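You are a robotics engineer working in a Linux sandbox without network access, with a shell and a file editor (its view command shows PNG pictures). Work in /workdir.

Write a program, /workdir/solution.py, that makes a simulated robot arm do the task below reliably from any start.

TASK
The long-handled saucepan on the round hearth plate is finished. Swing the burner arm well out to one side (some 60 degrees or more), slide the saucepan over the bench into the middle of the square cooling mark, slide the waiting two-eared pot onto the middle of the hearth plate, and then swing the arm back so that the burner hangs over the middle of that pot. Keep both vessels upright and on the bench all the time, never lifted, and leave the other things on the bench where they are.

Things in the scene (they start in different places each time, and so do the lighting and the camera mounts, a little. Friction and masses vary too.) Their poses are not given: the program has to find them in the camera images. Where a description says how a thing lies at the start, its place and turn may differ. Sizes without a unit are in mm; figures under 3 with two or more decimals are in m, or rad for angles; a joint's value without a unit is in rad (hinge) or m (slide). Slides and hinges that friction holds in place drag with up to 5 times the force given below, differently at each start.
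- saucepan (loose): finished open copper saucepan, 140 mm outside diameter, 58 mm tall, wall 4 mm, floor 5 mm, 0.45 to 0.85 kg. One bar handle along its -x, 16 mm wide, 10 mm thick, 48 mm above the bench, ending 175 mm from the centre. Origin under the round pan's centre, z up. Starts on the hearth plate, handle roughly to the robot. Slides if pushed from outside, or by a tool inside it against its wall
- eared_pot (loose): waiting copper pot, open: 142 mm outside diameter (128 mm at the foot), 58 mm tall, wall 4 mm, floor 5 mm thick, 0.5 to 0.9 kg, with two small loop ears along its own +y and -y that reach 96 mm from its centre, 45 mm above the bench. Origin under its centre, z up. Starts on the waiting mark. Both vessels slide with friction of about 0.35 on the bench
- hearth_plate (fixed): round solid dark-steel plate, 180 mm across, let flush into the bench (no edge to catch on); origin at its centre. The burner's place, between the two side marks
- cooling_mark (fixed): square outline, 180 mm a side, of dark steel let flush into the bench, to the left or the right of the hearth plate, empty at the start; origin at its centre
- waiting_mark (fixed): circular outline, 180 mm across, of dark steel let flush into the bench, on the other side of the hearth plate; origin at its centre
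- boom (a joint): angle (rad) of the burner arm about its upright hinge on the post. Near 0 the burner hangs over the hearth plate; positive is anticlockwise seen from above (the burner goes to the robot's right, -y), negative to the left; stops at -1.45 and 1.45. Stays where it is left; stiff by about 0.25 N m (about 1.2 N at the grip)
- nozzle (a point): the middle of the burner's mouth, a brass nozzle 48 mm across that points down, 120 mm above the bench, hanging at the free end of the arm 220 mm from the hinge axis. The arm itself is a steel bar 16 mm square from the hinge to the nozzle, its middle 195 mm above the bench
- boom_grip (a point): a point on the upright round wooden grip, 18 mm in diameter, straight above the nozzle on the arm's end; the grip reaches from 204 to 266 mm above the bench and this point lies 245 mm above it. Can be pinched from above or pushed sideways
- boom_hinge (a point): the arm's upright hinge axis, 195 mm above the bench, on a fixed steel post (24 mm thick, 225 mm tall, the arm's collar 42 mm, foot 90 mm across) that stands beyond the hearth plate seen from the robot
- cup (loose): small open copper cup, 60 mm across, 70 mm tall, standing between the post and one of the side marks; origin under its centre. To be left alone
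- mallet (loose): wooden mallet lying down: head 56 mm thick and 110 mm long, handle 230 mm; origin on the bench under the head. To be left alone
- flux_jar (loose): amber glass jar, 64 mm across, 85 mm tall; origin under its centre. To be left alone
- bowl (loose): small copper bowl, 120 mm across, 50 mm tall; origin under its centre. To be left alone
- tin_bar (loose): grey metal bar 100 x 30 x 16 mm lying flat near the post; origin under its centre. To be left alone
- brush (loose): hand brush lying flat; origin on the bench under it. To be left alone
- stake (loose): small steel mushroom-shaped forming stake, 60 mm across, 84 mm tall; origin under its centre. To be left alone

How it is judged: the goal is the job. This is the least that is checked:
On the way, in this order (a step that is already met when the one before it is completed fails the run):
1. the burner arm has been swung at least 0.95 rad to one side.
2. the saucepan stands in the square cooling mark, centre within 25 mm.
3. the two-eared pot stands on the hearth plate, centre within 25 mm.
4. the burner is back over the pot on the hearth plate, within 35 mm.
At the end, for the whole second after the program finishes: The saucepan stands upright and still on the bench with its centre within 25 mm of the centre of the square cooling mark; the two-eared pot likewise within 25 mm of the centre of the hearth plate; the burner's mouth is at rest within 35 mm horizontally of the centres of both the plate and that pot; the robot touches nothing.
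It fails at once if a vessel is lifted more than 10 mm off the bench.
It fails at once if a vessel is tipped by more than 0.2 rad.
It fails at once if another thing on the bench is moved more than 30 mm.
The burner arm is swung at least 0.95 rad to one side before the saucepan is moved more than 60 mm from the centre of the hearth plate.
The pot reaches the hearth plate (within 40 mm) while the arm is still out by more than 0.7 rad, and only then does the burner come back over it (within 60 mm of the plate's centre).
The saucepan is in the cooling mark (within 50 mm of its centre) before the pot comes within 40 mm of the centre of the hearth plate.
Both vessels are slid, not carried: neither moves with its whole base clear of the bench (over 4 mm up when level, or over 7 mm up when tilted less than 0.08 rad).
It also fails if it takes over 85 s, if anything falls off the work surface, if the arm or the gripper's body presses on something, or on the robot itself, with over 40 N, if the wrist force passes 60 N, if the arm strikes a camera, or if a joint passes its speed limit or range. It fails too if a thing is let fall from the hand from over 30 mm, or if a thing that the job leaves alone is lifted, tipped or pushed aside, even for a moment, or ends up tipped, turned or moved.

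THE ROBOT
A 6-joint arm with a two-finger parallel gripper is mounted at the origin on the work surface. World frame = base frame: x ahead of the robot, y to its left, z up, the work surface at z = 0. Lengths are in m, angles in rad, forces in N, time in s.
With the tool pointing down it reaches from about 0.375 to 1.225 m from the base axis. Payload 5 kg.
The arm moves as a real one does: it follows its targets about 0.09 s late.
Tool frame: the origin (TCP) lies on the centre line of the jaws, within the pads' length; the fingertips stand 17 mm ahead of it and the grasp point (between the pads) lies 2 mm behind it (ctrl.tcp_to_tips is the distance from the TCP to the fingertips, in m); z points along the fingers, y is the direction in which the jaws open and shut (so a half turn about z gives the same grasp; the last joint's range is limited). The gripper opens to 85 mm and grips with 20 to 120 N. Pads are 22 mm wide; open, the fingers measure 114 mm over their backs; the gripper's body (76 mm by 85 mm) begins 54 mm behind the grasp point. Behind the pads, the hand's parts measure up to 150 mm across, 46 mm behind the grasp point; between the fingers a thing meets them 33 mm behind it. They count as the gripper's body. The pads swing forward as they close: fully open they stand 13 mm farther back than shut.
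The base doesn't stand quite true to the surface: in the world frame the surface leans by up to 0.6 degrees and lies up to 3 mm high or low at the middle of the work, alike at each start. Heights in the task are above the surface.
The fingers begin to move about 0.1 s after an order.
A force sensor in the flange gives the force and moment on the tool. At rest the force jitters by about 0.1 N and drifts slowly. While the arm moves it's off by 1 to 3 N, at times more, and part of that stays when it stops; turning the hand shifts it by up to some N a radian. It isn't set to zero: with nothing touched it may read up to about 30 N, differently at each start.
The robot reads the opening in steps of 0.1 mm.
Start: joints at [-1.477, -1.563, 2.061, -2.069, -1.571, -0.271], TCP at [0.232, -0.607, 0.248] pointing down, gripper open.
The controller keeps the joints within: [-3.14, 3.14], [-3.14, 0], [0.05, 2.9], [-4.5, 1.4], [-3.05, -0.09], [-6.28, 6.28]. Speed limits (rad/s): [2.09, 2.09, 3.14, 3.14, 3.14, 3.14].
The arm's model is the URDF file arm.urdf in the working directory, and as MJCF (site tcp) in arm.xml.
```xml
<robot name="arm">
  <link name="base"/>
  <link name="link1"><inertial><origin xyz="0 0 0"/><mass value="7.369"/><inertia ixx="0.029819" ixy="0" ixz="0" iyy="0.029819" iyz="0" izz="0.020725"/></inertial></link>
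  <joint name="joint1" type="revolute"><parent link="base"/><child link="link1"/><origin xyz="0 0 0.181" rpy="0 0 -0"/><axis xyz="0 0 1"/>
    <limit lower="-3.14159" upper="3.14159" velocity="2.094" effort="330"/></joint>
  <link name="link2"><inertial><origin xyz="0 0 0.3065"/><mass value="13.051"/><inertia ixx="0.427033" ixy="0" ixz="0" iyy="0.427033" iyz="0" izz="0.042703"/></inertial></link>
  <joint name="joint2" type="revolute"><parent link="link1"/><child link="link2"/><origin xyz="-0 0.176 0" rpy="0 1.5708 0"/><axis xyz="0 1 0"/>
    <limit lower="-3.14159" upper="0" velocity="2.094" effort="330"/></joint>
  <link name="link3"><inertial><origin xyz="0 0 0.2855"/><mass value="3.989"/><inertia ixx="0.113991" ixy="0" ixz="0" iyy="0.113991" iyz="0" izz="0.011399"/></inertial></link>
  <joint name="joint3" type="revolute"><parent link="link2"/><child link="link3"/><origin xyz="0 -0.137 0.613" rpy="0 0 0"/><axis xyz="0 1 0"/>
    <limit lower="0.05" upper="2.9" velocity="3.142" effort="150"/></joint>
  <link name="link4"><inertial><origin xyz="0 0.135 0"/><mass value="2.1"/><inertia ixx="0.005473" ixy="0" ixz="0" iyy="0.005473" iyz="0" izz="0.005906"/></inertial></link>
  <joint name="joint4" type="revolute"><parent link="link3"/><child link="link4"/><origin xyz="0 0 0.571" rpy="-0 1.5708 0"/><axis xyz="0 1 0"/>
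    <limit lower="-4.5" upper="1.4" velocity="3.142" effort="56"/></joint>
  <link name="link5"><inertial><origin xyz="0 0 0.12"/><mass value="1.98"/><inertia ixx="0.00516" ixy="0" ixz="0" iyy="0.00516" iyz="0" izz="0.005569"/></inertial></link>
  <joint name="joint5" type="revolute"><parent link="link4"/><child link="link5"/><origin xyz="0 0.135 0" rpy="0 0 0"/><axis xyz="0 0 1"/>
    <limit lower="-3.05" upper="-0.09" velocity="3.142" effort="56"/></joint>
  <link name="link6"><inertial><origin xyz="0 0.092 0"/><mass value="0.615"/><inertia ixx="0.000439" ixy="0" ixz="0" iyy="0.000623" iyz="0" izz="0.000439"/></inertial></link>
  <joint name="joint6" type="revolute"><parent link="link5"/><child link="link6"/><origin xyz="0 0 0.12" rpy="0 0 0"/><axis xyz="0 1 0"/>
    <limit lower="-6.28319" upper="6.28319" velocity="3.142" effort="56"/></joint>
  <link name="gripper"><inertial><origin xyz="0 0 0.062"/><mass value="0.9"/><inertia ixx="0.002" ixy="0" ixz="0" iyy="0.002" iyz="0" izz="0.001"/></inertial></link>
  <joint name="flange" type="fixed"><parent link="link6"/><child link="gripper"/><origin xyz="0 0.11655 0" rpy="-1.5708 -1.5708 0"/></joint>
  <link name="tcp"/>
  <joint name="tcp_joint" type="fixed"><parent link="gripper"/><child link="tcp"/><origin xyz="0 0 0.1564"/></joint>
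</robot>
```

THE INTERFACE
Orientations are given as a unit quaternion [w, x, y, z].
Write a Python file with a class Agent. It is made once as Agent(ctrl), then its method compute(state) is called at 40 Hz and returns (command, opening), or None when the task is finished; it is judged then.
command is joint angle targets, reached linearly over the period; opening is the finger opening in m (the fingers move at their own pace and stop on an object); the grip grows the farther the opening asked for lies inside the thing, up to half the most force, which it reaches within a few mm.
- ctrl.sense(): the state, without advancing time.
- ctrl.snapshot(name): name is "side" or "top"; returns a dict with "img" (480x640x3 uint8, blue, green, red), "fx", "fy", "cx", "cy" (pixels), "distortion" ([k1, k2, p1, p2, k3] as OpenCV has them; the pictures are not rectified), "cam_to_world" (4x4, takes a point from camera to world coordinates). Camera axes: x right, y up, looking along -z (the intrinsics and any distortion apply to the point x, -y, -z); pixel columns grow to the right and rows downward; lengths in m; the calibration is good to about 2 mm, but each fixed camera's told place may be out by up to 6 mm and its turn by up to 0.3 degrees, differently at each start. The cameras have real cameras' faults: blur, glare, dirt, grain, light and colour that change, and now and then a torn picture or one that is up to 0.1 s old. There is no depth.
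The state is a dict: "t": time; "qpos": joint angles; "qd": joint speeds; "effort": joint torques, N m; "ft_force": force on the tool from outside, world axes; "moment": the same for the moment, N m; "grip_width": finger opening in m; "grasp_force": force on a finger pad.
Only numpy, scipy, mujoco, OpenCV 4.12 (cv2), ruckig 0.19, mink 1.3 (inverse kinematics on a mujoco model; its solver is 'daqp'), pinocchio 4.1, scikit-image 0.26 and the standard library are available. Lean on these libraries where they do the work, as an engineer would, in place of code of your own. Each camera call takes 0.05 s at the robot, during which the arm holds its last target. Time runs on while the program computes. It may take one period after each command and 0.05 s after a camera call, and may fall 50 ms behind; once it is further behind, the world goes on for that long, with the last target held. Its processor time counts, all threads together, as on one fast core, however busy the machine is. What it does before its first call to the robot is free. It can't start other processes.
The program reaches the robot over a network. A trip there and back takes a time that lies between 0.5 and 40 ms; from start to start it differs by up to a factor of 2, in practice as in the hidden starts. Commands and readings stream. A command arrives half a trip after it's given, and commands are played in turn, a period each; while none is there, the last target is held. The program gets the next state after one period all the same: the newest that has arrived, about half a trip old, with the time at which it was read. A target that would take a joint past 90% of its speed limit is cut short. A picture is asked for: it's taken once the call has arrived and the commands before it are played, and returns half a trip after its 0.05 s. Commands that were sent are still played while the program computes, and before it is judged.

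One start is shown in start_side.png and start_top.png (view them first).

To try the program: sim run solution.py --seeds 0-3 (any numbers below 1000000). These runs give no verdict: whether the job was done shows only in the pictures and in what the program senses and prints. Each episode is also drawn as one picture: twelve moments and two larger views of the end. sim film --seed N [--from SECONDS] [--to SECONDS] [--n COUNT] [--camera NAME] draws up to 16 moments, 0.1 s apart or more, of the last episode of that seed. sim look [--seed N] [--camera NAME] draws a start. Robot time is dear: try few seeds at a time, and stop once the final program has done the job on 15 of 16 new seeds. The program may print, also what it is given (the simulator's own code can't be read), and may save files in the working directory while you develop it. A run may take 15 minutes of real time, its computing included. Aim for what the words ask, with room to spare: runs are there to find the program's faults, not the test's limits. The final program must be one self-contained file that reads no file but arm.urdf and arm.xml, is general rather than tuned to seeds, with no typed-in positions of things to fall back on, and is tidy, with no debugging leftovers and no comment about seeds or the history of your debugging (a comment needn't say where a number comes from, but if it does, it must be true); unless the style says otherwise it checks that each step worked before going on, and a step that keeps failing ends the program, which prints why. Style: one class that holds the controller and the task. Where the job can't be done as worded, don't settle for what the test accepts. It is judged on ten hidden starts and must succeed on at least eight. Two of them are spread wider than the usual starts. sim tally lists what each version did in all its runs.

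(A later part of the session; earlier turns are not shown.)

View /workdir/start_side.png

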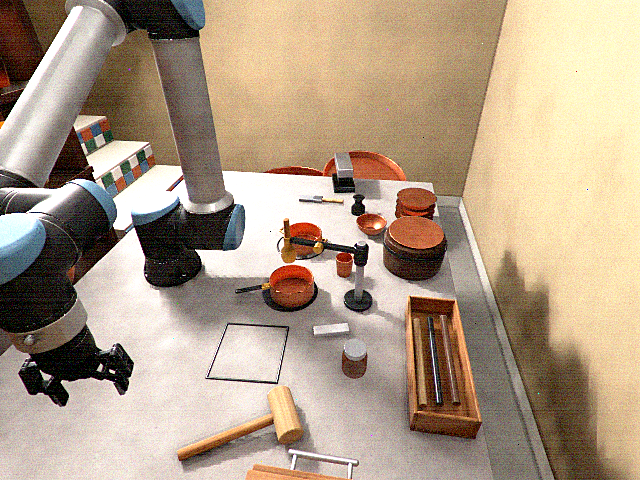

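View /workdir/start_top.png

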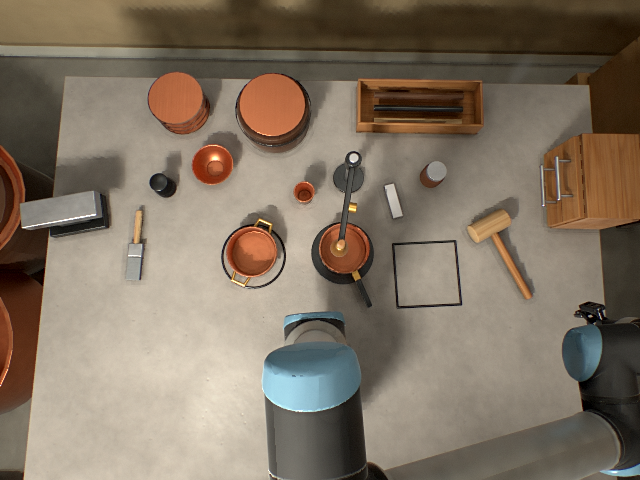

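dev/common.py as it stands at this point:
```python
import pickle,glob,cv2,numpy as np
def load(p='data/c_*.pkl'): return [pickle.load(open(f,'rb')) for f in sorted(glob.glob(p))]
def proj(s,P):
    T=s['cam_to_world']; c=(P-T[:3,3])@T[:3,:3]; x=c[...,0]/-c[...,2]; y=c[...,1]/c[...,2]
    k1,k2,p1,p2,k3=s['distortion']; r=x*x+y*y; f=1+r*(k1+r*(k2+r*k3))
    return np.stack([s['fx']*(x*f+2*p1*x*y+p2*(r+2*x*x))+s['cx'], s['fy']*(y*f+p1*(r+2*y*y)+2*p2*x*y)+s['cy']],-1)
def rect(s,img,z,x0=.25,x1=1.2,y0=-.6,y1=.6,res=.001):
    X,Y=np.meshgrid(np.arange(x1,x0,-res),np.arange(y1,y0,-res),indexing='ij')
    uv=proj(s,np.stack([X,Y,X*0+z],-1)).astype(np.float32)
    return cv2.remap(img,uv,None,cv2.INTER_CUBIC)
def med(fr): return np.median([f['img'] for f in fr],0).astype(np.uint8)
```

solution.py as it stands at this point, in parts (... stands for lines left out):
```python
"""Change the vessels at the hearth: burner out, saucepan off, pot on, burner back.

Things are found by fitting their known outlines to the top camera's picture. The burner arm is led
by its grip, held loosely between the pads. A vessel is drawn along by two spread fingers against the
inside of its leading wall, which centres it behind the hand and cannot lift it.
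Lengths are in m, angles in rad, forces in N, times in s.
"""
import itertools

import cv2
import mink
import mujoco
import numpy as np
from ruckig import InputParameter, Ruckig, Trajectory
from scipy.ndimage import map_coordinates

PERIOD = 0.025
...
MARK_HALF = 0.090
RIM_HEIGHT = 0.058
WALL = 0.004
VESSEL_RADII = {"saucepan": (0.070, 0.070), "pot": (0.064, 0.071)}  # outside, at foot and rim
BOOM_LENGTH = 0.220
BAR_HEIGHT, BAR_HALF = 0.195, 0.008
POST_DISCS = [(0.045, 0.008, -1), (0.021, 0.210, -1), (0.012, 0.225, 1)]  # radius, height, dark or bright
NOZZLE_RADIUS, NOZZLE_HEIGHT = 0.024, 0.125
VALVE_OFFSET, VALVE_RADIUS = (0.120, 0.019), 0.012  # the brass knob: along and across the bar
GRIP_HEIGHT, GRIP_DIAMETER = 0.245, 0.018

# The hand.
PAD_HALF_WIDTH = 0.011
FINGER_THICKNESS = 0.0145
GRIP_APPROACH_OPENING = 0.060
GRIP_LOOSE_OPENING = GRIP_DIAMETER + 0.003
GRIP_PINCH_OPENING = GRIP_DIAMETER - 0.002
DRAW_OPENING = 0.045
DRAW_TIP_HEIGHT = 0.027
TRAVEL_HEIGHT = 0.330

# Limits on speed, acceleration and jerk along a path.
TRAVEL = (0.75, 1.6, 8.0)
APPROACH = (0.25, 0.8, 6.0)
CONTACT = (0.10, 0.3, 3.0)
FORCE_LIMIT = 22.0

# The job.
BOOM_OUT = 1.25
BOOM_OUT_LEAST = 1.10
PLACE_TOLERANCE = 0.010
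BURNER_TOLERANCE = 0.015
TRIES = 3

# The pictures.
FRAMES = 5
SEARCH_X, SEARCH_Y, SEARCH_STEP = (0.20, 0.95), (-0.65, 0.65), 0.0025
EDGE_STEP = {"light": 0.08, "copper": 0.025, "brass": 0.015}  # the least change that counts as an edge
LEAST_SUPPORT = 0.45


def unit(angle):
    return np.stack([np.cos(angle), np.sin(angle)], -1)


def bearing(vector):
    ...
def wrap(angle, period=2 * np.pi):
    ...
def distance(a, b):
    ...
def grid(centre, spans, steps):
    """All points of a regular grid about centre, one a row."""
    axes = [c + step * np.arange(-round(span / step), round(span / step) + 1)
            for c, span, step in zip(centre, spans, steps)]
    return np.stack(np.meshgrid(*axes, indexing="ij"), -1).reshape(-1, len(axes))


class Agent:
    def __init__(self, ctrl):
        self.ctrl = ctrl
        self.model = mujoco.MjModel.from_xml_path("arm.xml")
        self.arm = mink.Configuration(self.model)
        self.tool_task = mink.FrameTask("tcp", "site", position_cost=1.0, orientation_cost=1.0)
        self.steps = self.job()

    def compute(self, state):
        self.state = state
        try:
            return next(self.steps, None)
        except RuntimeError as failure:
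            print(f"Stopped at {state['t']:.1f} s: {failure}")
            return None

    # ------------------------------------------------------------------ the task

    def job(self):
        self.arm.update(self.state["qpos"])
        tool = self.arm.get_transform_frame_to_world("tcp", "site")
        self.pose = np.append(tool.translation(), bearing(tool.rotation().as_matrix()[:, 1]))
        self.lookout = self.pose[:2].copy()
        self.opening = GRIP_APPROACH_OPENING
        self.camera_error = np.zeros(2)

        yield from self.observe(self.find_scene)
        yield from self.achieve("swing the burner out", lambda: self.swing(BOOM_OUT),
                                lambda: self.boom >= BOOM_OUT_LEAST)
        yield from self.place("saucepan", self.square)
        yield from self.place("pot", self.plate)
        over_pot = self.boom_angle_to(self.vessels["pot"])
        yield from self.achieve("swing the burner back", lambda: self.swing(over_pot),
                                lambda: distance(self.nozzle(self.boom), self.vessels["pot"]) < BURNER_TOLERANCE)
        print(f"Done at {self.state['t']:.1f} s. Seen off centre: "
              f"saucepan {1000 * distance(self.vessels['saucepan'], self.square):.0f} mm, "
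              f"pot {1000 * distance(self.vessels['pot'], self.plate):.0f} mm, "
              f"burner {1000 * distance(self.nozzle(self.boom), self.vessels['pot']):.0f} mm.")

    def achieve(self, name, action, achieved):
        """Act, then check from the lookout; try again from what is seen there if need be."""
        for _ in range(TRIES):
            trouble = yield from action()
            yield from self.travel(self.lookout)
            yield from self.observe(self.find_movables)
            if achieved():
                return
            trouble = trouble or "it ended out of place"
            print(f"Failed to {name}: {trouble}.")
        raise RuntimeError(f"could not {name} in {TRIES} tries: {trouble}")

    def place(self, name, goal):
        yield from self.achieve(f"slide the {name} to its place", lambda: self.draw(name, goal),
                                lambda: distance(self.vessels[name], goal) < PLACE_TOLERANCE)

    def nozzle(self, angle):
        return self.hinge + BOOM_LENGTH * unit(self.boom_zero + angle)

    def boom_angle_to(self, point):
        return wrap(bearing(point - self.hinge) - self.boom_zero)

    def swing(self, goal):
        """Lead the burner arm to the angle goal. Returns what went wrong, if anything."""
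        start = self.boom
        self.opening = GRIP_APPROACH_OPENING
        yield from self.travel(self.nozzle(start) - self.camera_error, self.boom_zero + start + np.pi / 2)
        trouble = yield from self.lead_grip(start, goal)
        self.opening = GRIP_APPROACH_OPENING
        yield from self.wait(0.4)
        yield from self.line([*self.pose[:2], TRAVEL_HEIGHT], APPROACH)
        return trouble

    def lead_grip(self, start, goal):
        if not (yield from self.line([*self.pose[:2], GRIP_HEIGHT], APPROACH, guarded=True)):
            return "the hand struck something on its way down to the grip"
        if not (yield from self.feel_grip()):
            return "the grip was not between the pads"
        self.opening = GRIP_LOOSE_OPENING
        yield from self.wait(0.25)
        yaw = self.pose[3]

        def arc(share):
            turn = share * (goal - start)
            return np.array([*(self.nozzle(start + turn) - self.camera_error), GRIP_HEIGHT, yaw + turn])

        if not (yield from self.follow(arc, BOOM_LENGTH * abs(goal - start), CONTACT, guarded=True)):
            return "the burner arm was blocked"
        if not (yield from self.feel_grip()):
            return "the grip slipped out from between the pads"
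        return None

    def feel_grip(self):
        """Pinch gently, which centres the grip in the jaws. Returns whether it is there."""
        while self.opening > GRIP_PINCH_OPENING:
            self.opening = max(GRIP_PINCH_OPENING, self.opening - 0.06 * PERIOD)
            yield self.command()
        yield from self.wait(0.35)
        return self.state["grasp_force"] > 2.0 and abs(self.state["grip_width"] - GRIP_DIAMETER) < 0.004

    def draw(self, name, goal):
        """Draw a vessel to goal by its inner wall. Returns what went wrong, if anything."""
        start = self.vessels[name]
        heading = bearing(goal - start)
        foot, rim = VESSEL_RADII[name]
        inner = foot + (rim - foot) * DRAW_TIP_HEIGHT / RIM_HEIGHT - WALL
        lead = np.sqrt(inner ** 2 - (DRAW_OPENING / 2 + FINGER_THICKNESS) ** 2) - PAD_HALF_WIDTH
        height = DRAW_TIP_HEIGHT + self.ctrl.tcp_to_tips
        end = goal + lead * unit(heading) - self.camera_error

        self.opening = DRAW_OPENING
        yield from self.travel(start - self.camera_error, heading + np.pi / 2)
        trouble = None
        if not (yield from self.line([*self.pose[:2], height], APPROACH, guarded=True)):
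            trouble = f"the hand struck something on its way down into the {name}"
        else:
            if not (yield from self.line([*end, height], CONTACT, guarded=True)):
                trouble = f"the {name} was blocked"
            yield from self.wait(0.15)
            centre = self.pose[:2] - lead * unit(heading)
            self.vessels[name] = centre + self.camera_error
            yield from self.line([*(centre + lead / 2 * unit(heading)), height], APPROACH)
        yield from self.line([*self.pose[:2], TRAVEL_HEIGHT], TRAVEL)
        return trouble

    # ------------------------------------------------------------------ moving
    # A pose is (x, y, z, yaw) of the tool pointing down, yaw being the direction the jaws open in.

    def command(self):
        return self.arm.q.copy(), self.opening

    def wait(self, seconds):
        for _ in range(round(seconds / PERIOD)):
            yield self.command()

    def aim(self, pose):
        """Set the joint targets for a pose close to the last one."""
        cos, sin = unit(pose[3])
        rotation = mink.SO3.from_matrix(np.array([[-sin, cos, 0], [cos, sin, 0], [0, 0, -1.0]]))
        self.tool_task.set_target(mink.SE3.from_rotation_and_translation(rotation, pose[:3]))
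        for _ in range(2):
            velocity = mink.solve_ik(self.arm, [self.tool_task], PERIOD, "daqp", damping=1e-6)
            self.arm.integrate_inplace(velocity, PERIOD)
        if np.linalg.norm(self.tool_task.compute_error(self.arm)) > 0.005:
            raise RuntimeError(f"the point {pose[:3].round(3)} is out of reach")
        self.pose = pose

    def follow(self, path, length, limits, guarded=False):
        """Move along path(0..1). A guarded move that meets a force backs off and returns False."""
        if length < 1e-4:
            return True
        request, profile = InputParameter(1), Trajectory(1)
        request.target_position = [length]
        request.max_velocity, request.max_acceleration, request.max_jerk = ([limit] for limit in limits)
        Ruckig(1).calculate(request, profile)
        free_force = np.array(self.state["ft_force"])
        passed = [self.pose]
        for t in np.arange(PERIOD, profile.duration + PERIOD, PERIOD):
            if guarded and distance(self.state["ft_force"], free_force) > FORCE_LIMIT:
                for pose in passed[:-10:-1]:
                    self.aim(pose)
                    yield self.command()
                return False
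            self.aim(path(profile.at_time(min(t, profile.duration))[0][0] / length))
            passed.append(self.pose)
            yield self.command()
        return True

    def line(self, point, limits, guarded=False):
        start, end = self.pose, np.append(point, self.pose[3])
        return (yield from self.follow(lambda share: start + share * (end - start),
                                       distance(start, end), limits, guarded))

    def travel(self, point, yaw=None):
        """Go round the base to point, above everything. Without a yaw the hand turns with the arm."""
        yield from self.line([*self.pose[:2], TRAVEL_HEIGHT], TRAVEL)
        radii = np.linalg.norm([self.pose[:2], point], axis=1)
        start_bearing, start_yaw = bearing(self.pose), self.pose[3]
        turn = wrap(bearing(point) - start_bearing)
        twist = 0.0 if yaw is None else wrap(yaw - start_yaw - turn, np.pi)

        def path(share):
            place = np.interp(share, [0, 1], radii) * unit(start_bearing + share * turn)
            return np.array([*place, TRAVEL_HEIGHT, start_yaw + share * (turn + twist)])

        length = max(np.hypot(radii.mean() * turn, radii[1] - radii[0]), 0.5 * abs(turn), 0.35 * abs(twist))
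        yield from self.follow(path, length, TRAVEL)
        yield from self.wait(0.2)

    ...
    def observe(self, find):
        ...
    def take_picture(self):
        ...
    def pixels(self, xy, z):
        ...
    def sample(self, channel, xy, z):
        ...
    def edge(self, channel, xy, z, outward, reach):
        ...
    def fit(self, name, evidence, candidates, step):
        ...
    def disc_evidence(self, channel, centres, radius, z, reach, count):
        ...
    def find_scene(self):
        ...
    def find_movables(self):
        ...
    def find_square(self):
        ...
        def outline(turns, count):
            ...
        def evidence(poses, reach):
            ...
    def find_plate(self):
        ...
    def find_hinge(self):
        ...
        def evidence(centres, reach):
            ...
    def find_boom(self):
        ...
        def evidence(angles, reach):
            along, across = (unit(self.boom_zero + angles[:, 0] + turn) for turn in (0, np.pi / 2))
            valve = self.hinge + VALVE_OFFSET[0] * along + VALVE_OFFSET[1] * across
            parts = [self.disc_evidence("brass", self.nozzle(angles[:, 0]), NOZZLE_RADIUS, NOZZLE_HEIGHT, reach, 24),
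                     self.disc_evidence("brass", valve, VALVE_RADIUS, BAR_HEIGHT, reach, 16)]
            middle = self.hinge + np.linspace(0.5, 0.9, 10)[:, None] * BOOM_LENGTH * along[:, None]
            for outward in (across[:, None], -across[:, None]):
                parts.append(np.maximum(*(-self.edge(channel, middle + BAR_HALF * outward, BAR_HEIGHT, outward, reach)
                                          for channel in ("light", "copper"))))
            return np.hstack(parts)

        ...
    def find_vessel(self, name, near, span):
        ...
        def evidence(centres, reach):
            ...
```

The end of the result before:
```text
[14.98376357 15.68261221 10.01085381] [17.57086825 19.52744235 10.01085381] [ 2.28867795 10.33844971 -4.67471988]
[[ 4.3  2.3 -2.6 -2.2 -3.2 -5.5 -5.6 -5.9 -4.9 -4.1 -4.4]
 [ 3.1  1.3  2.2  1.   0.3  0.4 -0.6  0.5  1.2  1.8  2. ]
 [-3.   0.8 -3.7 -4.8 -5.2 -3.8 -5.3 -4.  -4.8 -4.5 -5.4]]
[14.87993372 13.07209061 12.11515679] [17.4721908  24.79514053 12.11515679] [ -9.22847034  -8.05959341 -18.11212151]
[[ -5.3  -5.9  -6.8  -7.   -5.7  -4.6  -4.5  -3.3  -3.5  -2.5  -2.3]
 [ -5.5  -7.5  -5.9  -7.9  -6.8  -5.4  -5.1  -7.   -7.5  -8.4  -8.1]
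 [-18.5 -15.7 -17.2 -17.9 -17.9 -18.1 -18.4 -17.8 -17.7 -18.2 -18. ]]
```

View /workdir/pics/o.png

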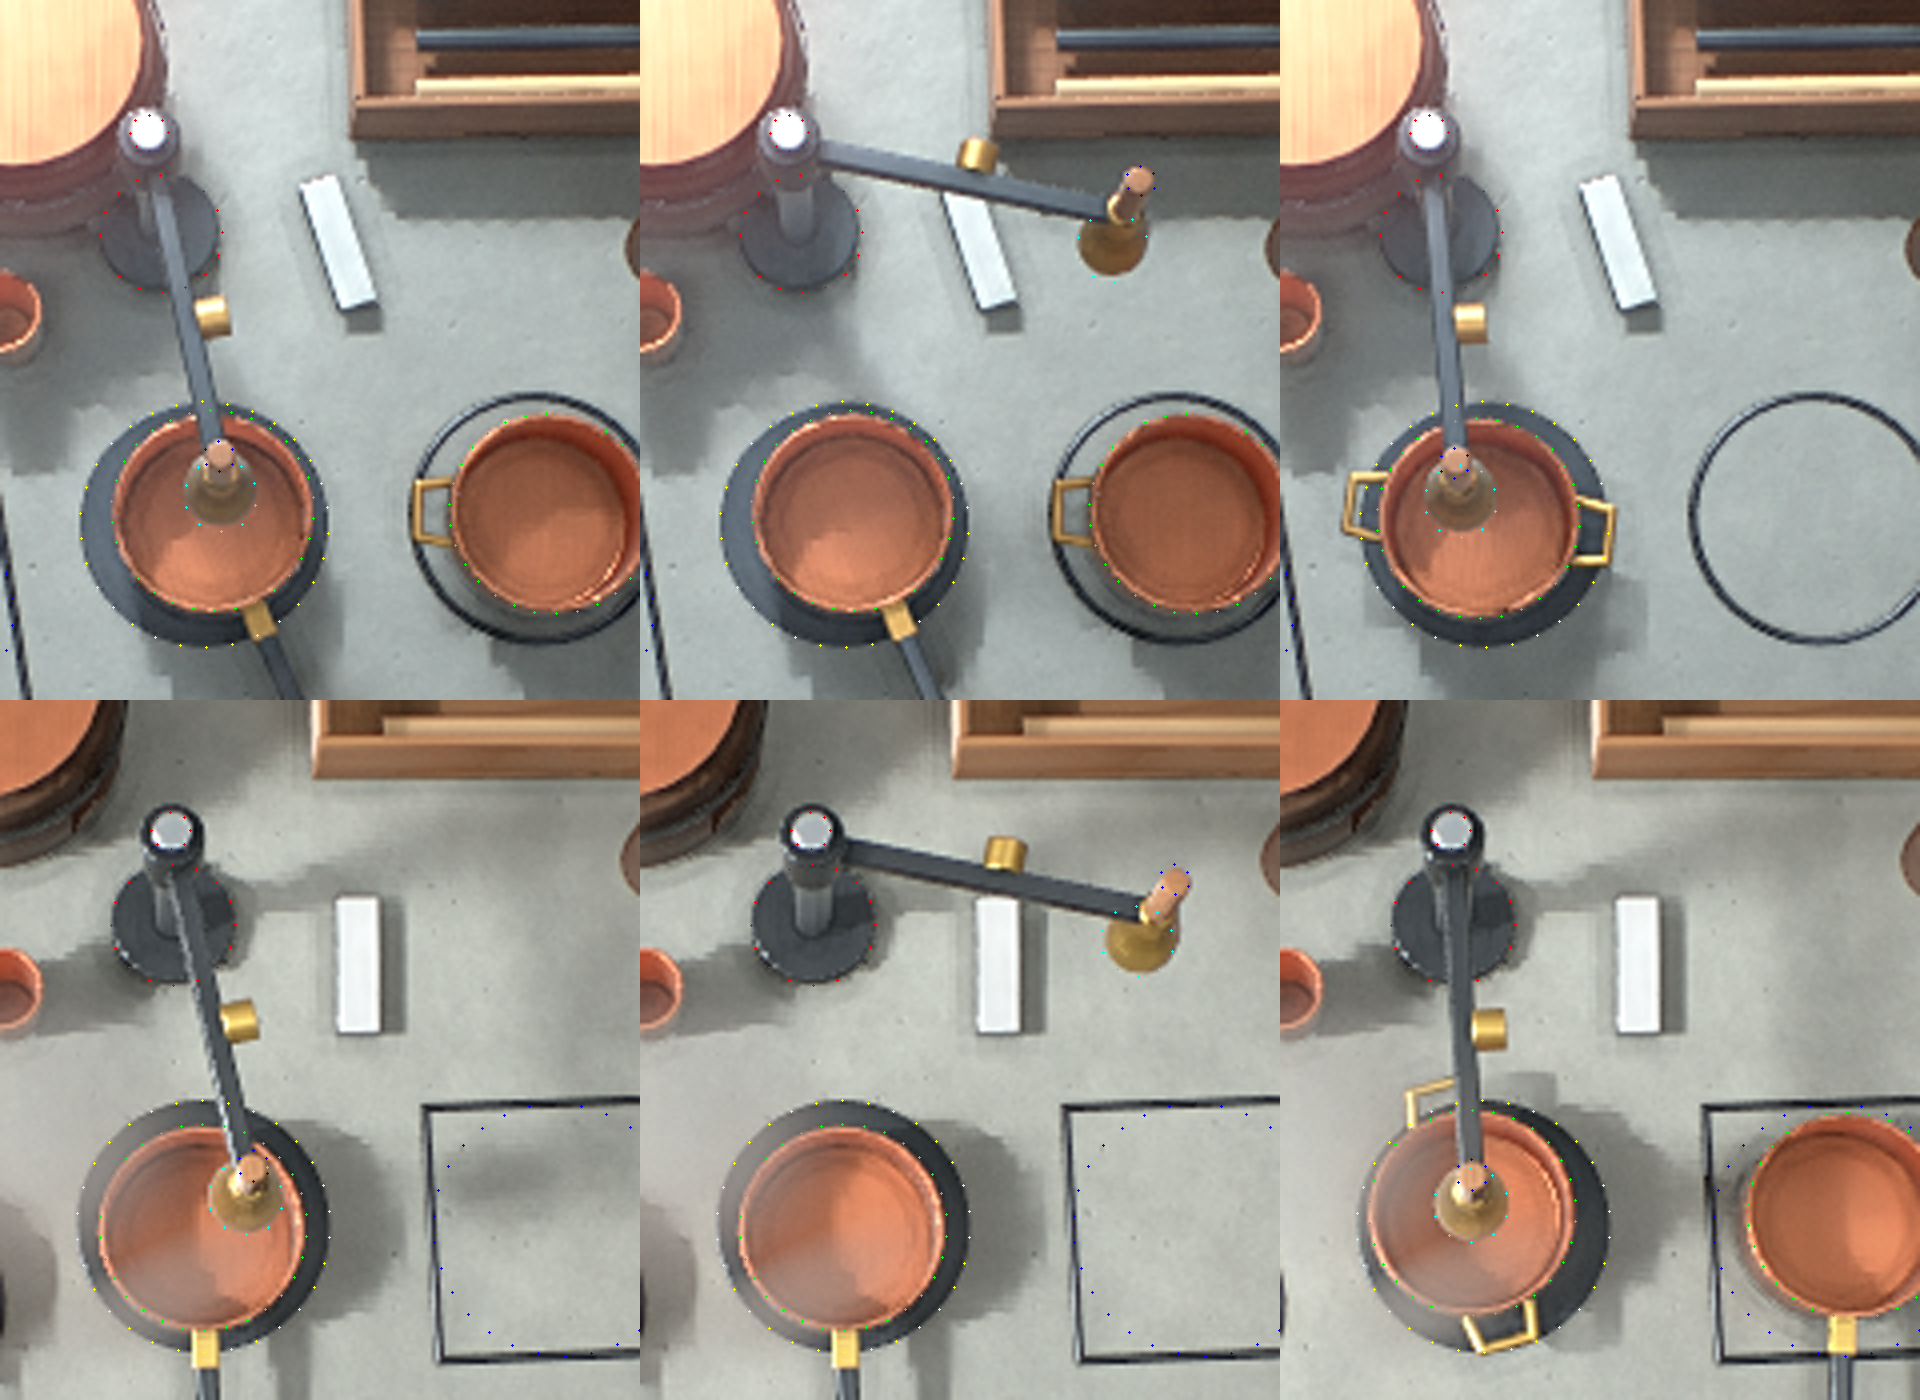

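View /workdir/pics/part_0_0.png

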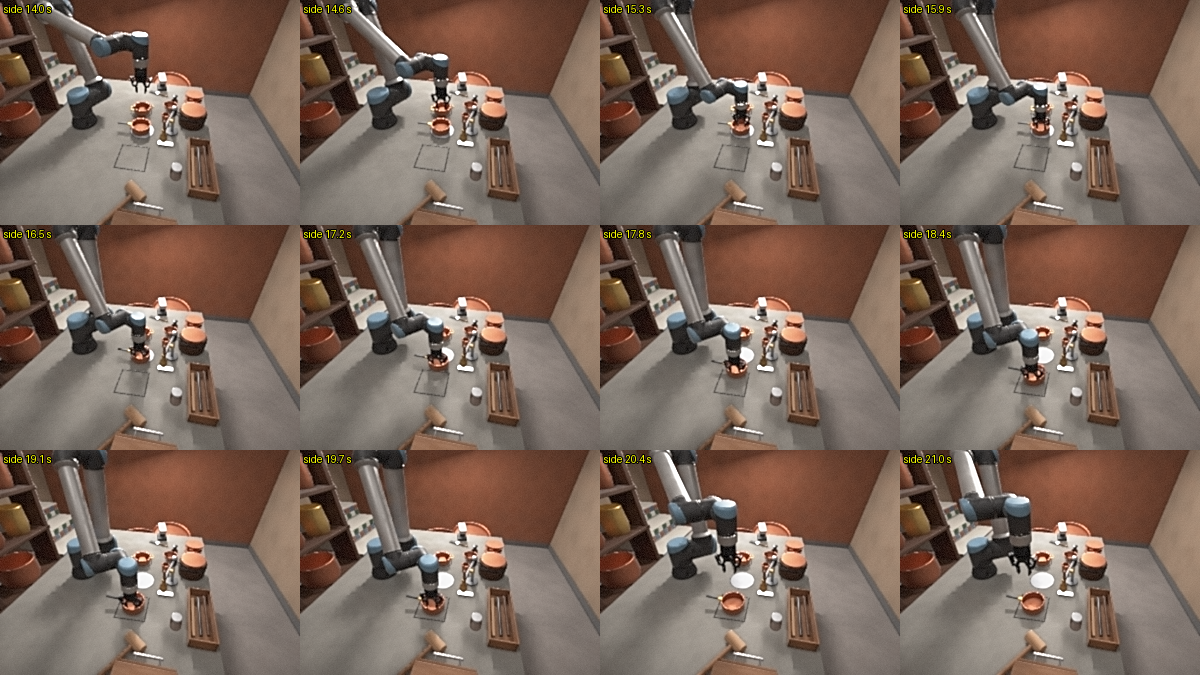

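```bash
cd /workdir; cat > dev/t.py <<'E'
import sys; from common import *
np.set_printoptions(suppress=True,linewidth=200,precision=3)
for f in sys.argv[1:]:
    L,looks=pickle.load(open(f,'rb'))
    idx=np.where((L[1:,5]<.06)&(L[:-1,5]==.06)&(L[1:,3]<.25))[0]
    for i in idx:
        S=L[i-2:i+38]; c,s=np.cos(S[:,4]),np.sin(S[:,4])
        F=np.c_[c*S[:,6]+s*S[:,7],-s*S[:,6]+c*S[:,7],S[:,8]]; M=np.c_[c*S[:,-3]+s*S[:,-2],-s*S[:,-3]+c*S[:,-2],S[:,-1]]
        print(np.c_[S[:,0],S[:,5]*1e3,S[:,9]*1e3,S[:,10],F-F[10],M-M[10]][6:])
E
python dev/t.py logs/* | head -105
```

```text
[[ 4.092 54.    60.048  0.    -0.289  0.128 -0.259  0.005 -0.007 -0.009]
 [ 4.117 52.5   60.048  0.    -0.1    0.206  0.118  0.016 -0.009 -0.006]
 [ 4.142 51.    58.797  0.    -0.236  0.235 -0.018  0.008 -0.011 -0.006]
 [ 4.167 49.5   57.407  0.    -0.115 -0.043 -0.167  0.012 -0.011 -0.006]
 [ 4.192 48.    55.878  0.     0.     0.     0.     0.     0.     0.   ]
 [ 4.217 46.5   54.349  0.     0.138  0.013  0.025  0.009 -0.004 -0.008]
 [ 4.242 45.    52.82   0.    -0.181  0.208  0.02  -0.    -0.011  0.001]
 [ 4.267 43.5   51.291  0.    -0.011  0.069 -0.023  0.007 -0.006  0.003]
 [ 4.292 42.    49.901  0.    -0.15   0.073 -0.095  0.002 -0.002 -0.005]
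 [ 4.317 40.5   48.372  0.    -0.008  0.14   0.051 -0.004 -0.003 -0.   ]
 [ 4.342 39.    46.843  0.    -0.014  0.123 -0.181  0.004 -0.01  -0.002]
 [ 4.367 37.5   45.314  0.     0.048  0.051  0.023  0.007 -0.003  0.   ]
 [ 4.392 36.    43.924  0.    -0.046 -0.039 -0.12   0.008 -0.011  0.001]
 [ 4.417 34.5   42.395  0.     0.049  0.218  0.112  0.011 -0.008 -0.005]
 [ 4.442 33.    40.866  0.     0.034  0.083  0.011  0.01  -0.008  0.   ]
 [ 4.467 31.5   39.337  1.242  1.391 -0.338  1.483 -0.194 -0.589 -0.028]
 [ 4.492 30.    37.947  1.126  2.732 -0.818  1.819 -0.226 -0.773 -0.026]
 [ 4.517 28.5   36.418  1.071  2.527 -0.414  1.716 -0.159 -0.682 -0.013]
 [ 4.542 27.    34.889  1.07   2.518 -0.593  1.625 -0.117 -0.678 -0.019]
 [ 4.567 25.5   33.36   1.067  2.344 -0.279  1.694 -0.089 -0.684 -0.013]
 [ 4.592 24.    31.831  1.065  2.46  -0.243  1.605 -0.055 -0.683 -0.02 ]
 [ 4.617 22.5   30.441  1.067  2.574 -0.161  1.853 -0.036 -0.691 -0.02 ]
 [ 4.642 21.    28.912  1.07   2.582 -0.126  2.009 -0.027 -0.683 -0.015]
 [ 4.667 19.5   27.383  1.074  2.67  -0.183  1.819 -0.019 -0.682 -0.014]
 [ 4.692 18.    25.854  1.079  2.679 -0.15   1.782 -0.007 -0.679 -0.019]
 [ 4.717 16.5   24.325  1.085  2.421 -0.08   1.799  0.003 -0.688 -0.014]
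 [ 4.742 16.    22.935  1.091  2.673  0.223  1.857  0.006 -0.683 -0.005]
 [ 4.767 16.    21.406  1.098  2.207  0.106  1.819  0.021 -0.691 -0.007]
 [ 4.792 16.    19.877  1.107  2.454  0.01   2.092  0.036 -0.695 -0.008]
 [ 4.817 16.    18.348  1.114  2.29   0.288  1.899  0.05  -0.69  -0.018]
 [ 4.842 16.    17.236 30.675 -0.366 -3.681  6.965 -1.046 -0.02  -0.01 ]
 [ 4.867 16.    16.958 45.964  0.072 -2.913  6.253 -0.867 -0.131 -0.018]
 [ 4.892 16.    16.958 46.629  0.215 -2.096  5.608 -0.607 -0.24  -0.007]
 [ 4.917 16.    16.958 46.651  0.543 -1.933  5.373 -0.593 -0.275 -0.011]]
[[36.267 54.    60.048  0.     0.045  0.373 -0.154 -0.007  0.007 -0.002]
 [36.292 52.5   60.048  0.     0.13   0.651  0.15  -0.001  0.001  0.003]
 [36.317 51.    58.797  0.     0.179  0.228 -0.227 -0.005  0.007  0.003]
 [36.342 49.5   57.407  0.     0.196  0.328 -0.099 -0.003  0.006 -0.005]
 [36.367 48.    55.878  0.     0.     0.     0.     0.     0.     0.   ]
 [36.392 46.5   54.349  0.     0.337  0.138 -0.001 -0.006  0.01   0.005]
 [36.417 45.    52.82   0.     0.325  0.185 -0.171 -0.008  0.009  0.003]
 [36.442 43.5   51.291  0.    -0.034  0.189 -0.013 -0.005 -0.002 -0.001]
 [36.467 42.    49.901  0.     0.026  0.193 -0.02  -0.005 -0.003 -0.008]
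 [36.492 40.5   48.372  0.     0.151  0.374 -0.02  -0.01   0.007 -0.001]
 [36.517 39.    46.843  0.     0.278  0.321 -0.358 -0.008  0.014  0.005]
 [36.542 37.5   45.314  0.    -0.018  0.327  0.107  0.001  0.007  0.001]
 [36.567 36.    43.924  0.     0.329  0.307 -0.036 -0.012  0.003  0.011]
 [36.592 34.5   42.395  0.     0.173  0.217 -0.37  -0.012  0.016  0.002]
 [36.617 33.    40.866  0.     0.078  0.217 -0.147 -0.011  0.    -0.004]
 [36.642 31.5   39.337  0.     0.39   0.252 -0.244 -0.007  0.004 -0.003]
 [36.667 30.    37.808  0.     0.232  0.27  -0.05  -0.011  0.009 -0.003]
 [36.692 28.5   36.418  0.     0.295  0.12   0.049 -0.003  0.012  0.001]
 [36.717 27.    34.889  0.     0.12   0.109 -0.361 -0.009  0.009  0.003]
 [36.742 25.5   33.36   0.339  1.027  0.313  0.641 -0.003 -0.19   0.004]
 [36.767 24.    31.831  0.661  1.668  0.281  0.621 -0.029 -0.344  0.012]
 [36.792 22.5   30.441  1.131  1.585  0.043  0.421 -0.002 -0.511  0.007]
 [36.817 21.    28.912  1.389  2.007  0.301  0.576 -0.    -0.635  0.017]
 [36.842 19.5   27.383  1.571  2.256  0.258  1.111 -0.011 -0.734  0.02 ]
 [36.867 18.    25.854  1.69   2.843  0.211  1.612 -0.011 -0.844  0.014]
 [36.892 16.5   24.325  1.747  2.575  0.092  2.062 -0.033 -0.887  0.028]
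 [36.917 16.    22.935  1.698  2.633 -0.131  2.039 -0.044 -0.88   0.014]
 [36.942 16.    21.406  1.658  2.535  0.26   2.223 -0.047 -0.858  0.023]
 [36.967 16.    19.877  1.655  2.848  0.378  2.373 -0.039 -0.846  0.02 ]
 [36.992 16.    18.348  1.665  2.742  0.102  2.118 -0.045 -0.843  0.022]
 [37.017 16.    17.236 30.717 -1.632  0.849  4.718  0.216  0.137 -0.039]
 [37.042 16.    16.958 46.156 -1.062  0.502  4.438  0.115 -0.095 -0.035]
 [37.067 16.    16.958 46.834 -0.203  0.478  4.158  0.02  -0.322 -0.021]
 [37.092 16.    16.958 46.842 -0.022  0.004  4.226  0.004 -0.342 -0.023]]
[[ 4.183 54.    60.048  0.     0.141 -0.194 -0.064 -0.004 -0.005  0.008]
 [ 4.208 52.5   60.048  0.    -0.01  -0.103  0.194  0.     0.008  0.011]
 [ 4.233 51.    59.075  0.     0.125  0.034  0.205  0.004 -0.002  0.012]
 [ 4.258 49.5   57.685  0.     0.193  0.156  0.237 -0.    -0.004  0.013]
 [ 4.283 48.    56.156  0.     0.     0.     0.     0.     0.     0.   ]
 [ 4.308 46.5   54.627  0.     0.044  0.066 -0.137 -0.    -0.003  0.   ]
 [ 4.333 45.    53.098  0.    -0.043 -0.119  0.188  0.001 -0.001  0.007]
 [ 4.358 43.5   51.708  0.    -0.103  0.018 -0.01   0.002 -0.01   0.01 ]
 [ 4.383 42.    50.179  0.     0.126 -0.065  0.059 -0.    -0.005  0.005]
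 [ 4.408 40.5   48.65   0.    -0.128  0.076  0.174 -0.008  0.001  0.008]
 [ 4.433 39.    47.121  0.    -0.188 -0.149  0.12   0.002  0.006  0.003]
 [ 4.458 37.5   45.592  0.     0.011 -0.116  0.162 -0.001 -0.004  0.001]
 [ 4.483 36.    44.202  0.    -0.112 -0.107  0.059  0.002 -0.008  0.009]
 [ 4.508 34.5   42.673  0.     0.092 -0.133  0.006 -0.002 -0.002  0.019]
 [ 4.533 33.    41.144  0.    -0.118 -0.171 -0.176 -0.001 -0.008  0.009]
 [ 4.558 31.5   39.615  0.    -0.121  0.087  0.069 -0.005  0.005  0.008]
 [ 4.583 30.    38.086  0.    -0.086  0.028  0.103 -0.002 -0.006  0.01 ]
 [ 4.608 28.5   36.696  0.    -0.098 -0.245  0.164  0.004 -0.005  0.006]
 [ 4.633 27.    35.167  0.    -0.158 -0.032  0.142 -0.007 -0.001  0.01 ]
 [ 4.658 25.5   33.638  0.     0.014 -0.12   0.198 -0.007 -0.003  0.01 ]
 [ 4.683 24.    32.109  0.     0.018 -0.356  0.368 -0.009 -0.011  0.007]
 [ 4.708 22.5   30.58   0.    -0.006 -0.149  0.142 -0.012  0.001  0.013]
 [ 4.733 21.    29.19   0.     0.135 -0.087  0.032 -0.004 -0.013  0.006]
 [ 4.758 19.5   27.661  0.    -0.015 -0.094 -0.083 -0.007 -0.003  0.006]
 [ 4.783 18.    26.132  0.    -0.081 -0.18  -0.07  -0.009 -0.003  0.013]
 [ 4.808 16.5   24.603  0.     0.084 -0.257  0.103 -0.009 -0.     0.012]
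 [ 4.833 16.    23.213  0.     0.032 -0.212  0.159 -0.008 -0.005  0.006]
 [ 4.858 16.    21.684  0.    -0.058 -0.252 -0.024 -0.013 -0.003  0.012]
 [ 4.883 16.    20.155  0.    -0.105 -0.215  0.084 -0.008 -0.002  0.006]
 [ 4.908 16.    18.626  0.521  2.014 -0.252  0.471 -0.1   -0.416  0.014]
 [ 4.933 16.    17.375 24.116 -1.135 -2.726  6.323 -0.804  0.134 -0.005]
 [ 4.958 16.    16.958 44.564 -1.538 -3.446  4.603 -0.916  0.196  0.   ]
 [ 4.983 16.    16.958 46.516 -0.935 -2.274  2.921 -0.591  0.022 -0.005]
 [ 5.008 16.    16.958 46.572 -0.64  -2.278  2.843 -0.574 -0.011 -0.002]]
[[35.742 54.    60.048  0.     0.103 -0.126 -0.547  0.007 -0.005  0.   ]
 [35.767 52.5   60.048  0.     0.186 -0.163 -0.08  -0.001 -0.003 -0.005]
 [35.792 51.    59.075  0.     0.124  0.235 -0.005 -0.002 -0.004 -0.001]
```

```bash
cd /workdir; python - <<'E'
s=open('solution.py').read()
def rep(a,b):
    global s
    assert s.count(a)==1,a
    s=s.replace(a,b)
a=s.index("        yield from self.observe(self.find_scene)"); b=s.index("    # ------------------------------------------------------------------ moving")
s=s[:a]+'''        yield from self.observe(self.find_scene)
        yield from self.set_boom("swing the burner out", BOOM_OUT, BOOM_OUT_TOLERANCE)
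        yield from self.place("saucepan", self.square)
        yield from self.place("pot", self.plate)
        yield from self.set_boom("swing the burner back", self.boom_angle_to(self.vessels["pot"]), TOLERANCE)

        misses = {"saucepan": distance(self.vessels["saucepan"], self.square),
                  "pot": distance(self.vessels["pot"], self.plate),
                  "burner": distance(self.nozzle(self.boom), self.vessels["pot"])}
        report = ", ".join(f"{name} {1000 * miss:.0f} mm" for name, miss in misses.items())
        if max(misses.values()) > FINAL_TOLERANCE:
            raise RuntimeError(f"something has moved since it was placed. Seen off centre: {report}")
        print(f"Done at {self.state['t']:.1f} s. Seen off centre: {report}.")

    def set_boom(self, step, goal, tolerance):
        yield from self.achieve(step, lambda: self.swing(goal),
                                lambda: self.nozzle(self.boom) - self.nozzle(goal), tolerance)

    def place(self, name, goal):
        yield from self.achieve(f"slide the {name} to its place", lambda: self.draw(name, goal),
                                lambda: self.vessels[name] - goal, TOLERANCE)

    def achieve(self, step, action, miss, tolerance):
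        """Act, then measure the miss from the lookout; try again from what is seen there if need be.

        A small miss after an untroubled move is the camera's error, and is allowed for from then on.
        """
        for _ in range(TRIES):
            trouble = yield from action()
            yield from self.travel(self.lookout)
            yield from self.observe(self.find_movables)
            gap = np.linalg.norm(miss())
            if not trouble and gap < LARGEST_CAMERA_ERROR:
                self.camera_error += miss()
            if gap < tolerance:
                return
            trouble = trouble or f"it ended {1000 * gap:.0f} mm out"
            print(f"Failed to {step}: {trouble}.")
        raise RuntimeError(f"could not {step} in {TRIES} tries: {trouble}")

    def nozzle(self, angle):
        return self.hinge + BOOM_LENGTH * unit(self.boom_zero + angle)

    def boom_angle_to(self, point):
        return wrap(bearing(point - self.hinge) - self.boom_zero)

    def swing(self, goal):
        """Lead the burner arm to the angle goal. Returns what went wrong, if anything."""
        self.opening = GRIP_APPROACH_OPENING
        yield from self.travel(self.nozzle(self.boom) - self.camera_error, self.boom_zero + self.boom + np.pi / 2)
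        trouble = yield from self.lead_grip(goal)
        self.opening = GRIP_APPROACH_OPENING
        yield from self.wait(0.4)
        yield from self.rise(FREE)
        return trouble

    def lead_grip(self, goal):
        if not (yield from self.line([*self.pose[:2], GRIP_HEIGHT], CONTACT, guarded=True)):
            return "the hand struck something on its way down to the grip"
        offset = yield from self.feel_grip()
        if offset is None:
            return "the grip was not between the pads"
        self.camera_error -= offset
        self.opening = GRIP_LOOSE_OPENING
        yield from self.wait(0.25)

        hinge, yaw = self.hinge - self.camera_error, self.pose[3]
        radius, start = distance(self.pose[:2], hinge), bearing(self.pose[:2] - hinge)
        turn = wrap(self.boom_zero + goal - start)

        def arc(share):
            return np.array([*(hinge + radius * unit(start + share * turn)), GRIP_HEIGHT, yaw + share * turn])

        if not (yield from self.follow(arc, radius * abs(turn), CONTACT, guarded=True)):
            return "the burner arm was blocked"
        yield from self.wait(0.1)
        if (yield from self.feel_grip()) is None:
            return "the grip slipped out from between the pads"
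        return None

    def feel_grip(self):
        """Pinch slowly, which centres the grip in the jaws.

        Returns how far from their middle the first pad met it, as a vector, or None if it isn't there.
        """
        jaws = unit(self.pose[3])
        readings = []
        for _ in range(round(((self.opening - GRIP_PINCH_OPENING) / PINCH_SPEED + 0.35) / PERIOD)):
            self.opening = max(GRIP_PINCH_OPENING, self.opening - PINCH_SPEED * PERIOD)
            yield self.command()
            readings.append((self.state["grip_width"], self.state["grasp_force"], self.state["ft_force"][:2] @ jaws))
        width, pad_force, push = np.array(readings).T
        if pad_force[-1] < PAD_TOUCH or abs(width[-1] - GRIP_DIAMETER) > 0.004:
            return None
        free = pad_force < PAD_TOUCH
        one_sided = ~free & (width > GRIP_DIAMETER)
        if not (free.any() and one_sided.any()):
            return np.zeros(2)
        side = np.sign(push[one_sided].mean() - np.median(push[free]))
        return side * (width[one_sided].max() - width[-1]) / 2 * jaws

    def draw(self, name, goal):
        """Draw a vessel to goal by its inner wall. Returns what went wrong, if anything."""
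        start = self.vessels[name]
        heading = bearing(goal - start)
        inner = VESSEL_RADII[name][1] - WALL
        lead = (np.sqrt(inner ** 2 - (DRAW_OPENING / 2 + FINGER_THICKNESS) ** 2) - PAD_HALF_WIDTH) * unit(heading)
        height = DRAW_TIP_HEIGHT + self.ctrl.tcp_to_tips

        self.opening = DRAW_OPENING
        yield from self.travel(start - self.camera_error, heading + np.pi / 2)
        yield from self.line([*self.pose[:2], RIM_HEIGHT + self.ctrl.tcp_to_tips + 0.015], FREE)
        trouble = None
        if not (yield from self.line([*self.pose[:2], height], CONTACT, guarded=True)):
            trouble = f"the hand struck something on its way down into the {name}"
        else:
            if not (yield from self.line([*(goal + lead - self.camera_error), height], CONTACT, guarded=True)):
                trouble = f"the {name} was blocked"
            yield from self.wait(0.15)
            self.vessels[name] = self.pose[:2] - lead + self.camera_error
            yield from self.line([*(self.pose[:2] - 0.75 * lead), height], FREE)
        yield from self.rise(FREE)
        return trouble

'''+s[b:]
rep('''        free_force = np.array(self.state["ft_force"])
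        passed = [self.pose]
''','''        forces = deque(maxlen=round(FORCE_WINDOW / PERIOD))
        passed = [self.pose]
''')
rep('''            if guarded and distance(self.state["ft_force"], free_force) > FORCE_LIMIT:''','''            forces.append(np.array(self.state["ft_force"]))
            if guarded and distance(forces[-1], forces[0]) > FORCE_RISE:''')
rep("import itertools\n","import itertools\nfrom collections import deque\n")
rep("FORCE_LIMIT = 22.0\n","FORCE_RISE, FORCE_WINDOW = 18.0, 0.4  # a force that grows this much within this time is a collision\n")
rep("APPROACH = (0.25, 0.8, 6.0)","FREE = (0.45, 1.2, 8.0)")
rep('''        yield from self.line([*self.pose[:2], TRAVEL_HEIGHT], TRAVEL)
        radii''','''        yield from self.rise()
        radii''')
s=s.replace("self.rise(FREE)","self.rise()")
rep('''    def travel(''','''    def rise(self):
        yield from self.line([*self.pose[:2], TRAVEL_HEIGHT], FREE)

    def travel(''')
rep('''BOOM_OUT_LEAST = 1.10
PLACE_TOLERANCE = 0.010
BURNER_TOLERANCE = 0.015
''','''BOOM_OUT_TOLERANCE = 0.030  # at the nozzle
TOLERANCE = 0.010
FINAL_TOLERANCE = 0.020
LARGEST_CAMERA_ERROR = 0.020
''')
rep("BOOM_OUT = 1.25\n","BOOM_OUT = 1.25\n")
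rep("FINGER_THICKNESS = 0.0145","FINGER_THICKNESS = 0.012  # where the finger meets a vessel's wall\nPAD_TOUCH = 0.2\nPINCH_SPEED = 0.05")
rep("self.camera_error = np.zeros(2)","self.camera_error = np.zeros(2)  # where a thing is seen, less where the arm finds it")
rep('''            parts = [self.disc_evidence("brass", self.nozzle(angles[:, 0]), NOZZLE_RADIUS, NOZZLE_HEIGHT, reach, 24),
                     self.disc_evidence("brass", valve, VALVE_RADIUS, BAR_HEIGHT, reach, 16)]
''','''            discs = [(self.nozzle(angles[:, 0]), NOZZLE_RADIUS, NOZZLE_HEIGHT), (valve, VALVE_RADIUS, BAR_HEIGHT)]
            parts = [np.maximum(*(self.disc_evidence(channel, *disc, reach, 20) for channel in ("brass", "copper")))
                     for disc in discs]
''')
rep("NOZZLE_RADIUS, NOZZLE_HEIGHT = 0.024, 0.125","NOZZLE_RADIUS, NOZZLE_HEIGHT = 0.023, 0.125")
rep("LEAST_SUPPORT = 0.45","LEAST_SUPPORT = 0.35  # the share of an outline that must show")
open('solution.py','w').write(s)
E
python dev/vis.py | cut -c1-200; time sim look --seed 100 --camera top
```

```text
0 0.62 [0.439 0.056] L 220.4 z 0.38 b 0.01 [ -33. -243.] [-15. 233.] [4. 2.] [1.0, 0.94, 0.93, 0.95, 0.98, 1.0]
1 0.62 [0.448 0.042] L 219.5 z 0.04 b 0.10 [ -32. -243.] [-35. 257.] [ 4. -3.] [1.0, 0.96, 0.9, 1.0, 0.97, 0.98]
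2 0.53 [ 0.465 -0.007] L 219.4 z 0.09 b 0.12 [ -28. -252.] [-27. 237.] [-7.  1.] [1.0, 0.96, 0.83, 1.0, 0.97, 0.92]
3 0.53 [0.498 0.035] L 217.7 z 0.13 b 0.06 [-32. 235.] [ -37. -239.] [-0. -7.] [1.0, 0.94, 0.67, 1.0, 0.97, 0.83]
4 0.63 [ 0.469 -0.158] L 219.1 z 0.08 b 0.02 [ -29. -251.] [-25. 250.] [9. 1.] [0.94, 0.94, 0.89, 1.0, 0.98, 0.97]
5 0.69 [0.512 0.051] L 218.8 z -0.07 b 0.08 [ -31. -236.] [-48. 259.] [2. 3.] [1.0, 0.92, 0.72, 0.98, 0.97, 0.9]
6 0.62 [0.498 0.045] L 217.4 z -0.04 b 0.04 [-21. 253.] [ -22. -258.] [ 9. -5.] [1.0, 0.94, 0.74, 1.0, 0.97, 0.97]
7 0.61 [0.506 0.064] L 217.8 z -0.09 b -0.00 [-26. 244.] [ -42. -245.] [8. 2.] [1.0, 0.94, 0.74, 1.0, 0.95, 0.97]
8 0.58 [0.495 0.036] L 219.5 z 0.07 b -0.09 [ -34. -253.] [-49. 241.] [4. 0.] [0.92, 0.96, 0.76, 1.0, 0.98, 0.97]
9 0.54 [ 0.449 -0.114] L 218.2 z -0.41 b 0.09 [ -41. -239.] [-37. 250.] [ 6. -8.] [1.0, 0.92, 0.88, 0.92, 0.97, 0.9]
10 0.53 [ 0.493 -0.08 ] L 217.6 z 0.09 b -0.05 [-32. 254.] [ -24. -242.] [ 5. -8.] [0.98, 0.85, 0.85, 1.0, 0.97, 0.97]
11 0.62 [ 0.423 -0.069] L 218.2 z -0.29 b 0.01 [-22. 245.] [ -34. -249.] [0. 4.] [0.72, 0.96, 0.83, 0.97, 0.97, 0.78]
12 0.59 [0.521 0.061] L 219.4 z -0.08 b 0.12 [-26. 254.] [ -33. -238.] [-7.  6.] [0.69, 0.96, 0.75, 1.0, 0.97, 0.87]
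13 0.55 [0.493 0.079] L 217.8 z -0.11 b 0.10 [-27. 252.] [ -27. -243.] [ 9. -4.] [0.91, 0.94, 0.74, 1.0, 0.97, 0.97]
14 0.53 [ 0.468 -0.046] L 219.1 z 0.15 b -0.12 [-31. 248.] [ -20. -240.] [3. 9.] [1.0, 0.96, 0.88, 1.0, 0.98, 0.97]
15 0.56 [0.509 0.071] L 218.6 z -0.15 b 0.06 [-36. 254.] [ -19. -238.] [-3.  2.] [0.73, 0.94, 0.75, 1.0, 0.97, 0.92]
16 0.57 [ 0.464 -0.036] L 218.6 z -0.11 b -0.04 [-39. 251.] [ -43. -240.] [-6. -3.] [1.0, 0.94, 0.93, 1.0, 0.97, 0.92]
17 0.59 [0.458 0.064] L 218.2 z -0.14 b -0.01 [ -31. -243.] [-29. 244.] [-5. -3.] [1.0, 0.96, 0.88, 0.98, 0.97, 0.95]
18 0.53 [ 0.443 -0.042] L 217.4 z -0.15 b -0.10 [-33. 236.] [ -17. -232.] [ 3. -0.] [1.0, 0.94, 0.9, 1.0, 0.97, 0.92]
19 0.59 [0.503 0.086] L 217.7 z -0.13 b 0.00 [-36. 252.] [ -40. -238.] [-0.  3.] [0.98, 0.96, 0.78, 1.0, 0.97, 0.93]
20 0.75 [ 0.47  -0.085] L 219.4 z -0.14 b 0.02 [ -35. -252.] [-24. 244.] [-9. -5.] [0.75, 0.96, 0.81, 1.0, 0.97, 0.92]
21 0.65 [0.461 0.015] L 219.5 z 0.06 b -0.10 [-22. 247.] [ -45. -242.] [ 2. -6.] [0.8, 0.98, 0.88, 1.0, 0.97, 0.98]
22 0.50 [ 0.464 -0.028] L 218.4 z 0.15 b -0.02 [-38. 246.] [ -37. -259.] [-7. -5.] [0.92, 0.96, 0.9, 1.0, 0.97, 0.92]
23 0.50 [ 0.5   -0.064] L 218.5 z 0.11 b 0.05 [ -39. -253.] [-33. 248.] [-6.  7.] [1.0, 0.96, 0.85, 1.0, 0.97, 0.92]
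picture: /workdir/pics/look_1.png

real	0m3.254s
user	0m0.024s
sys	0m0.016s
```

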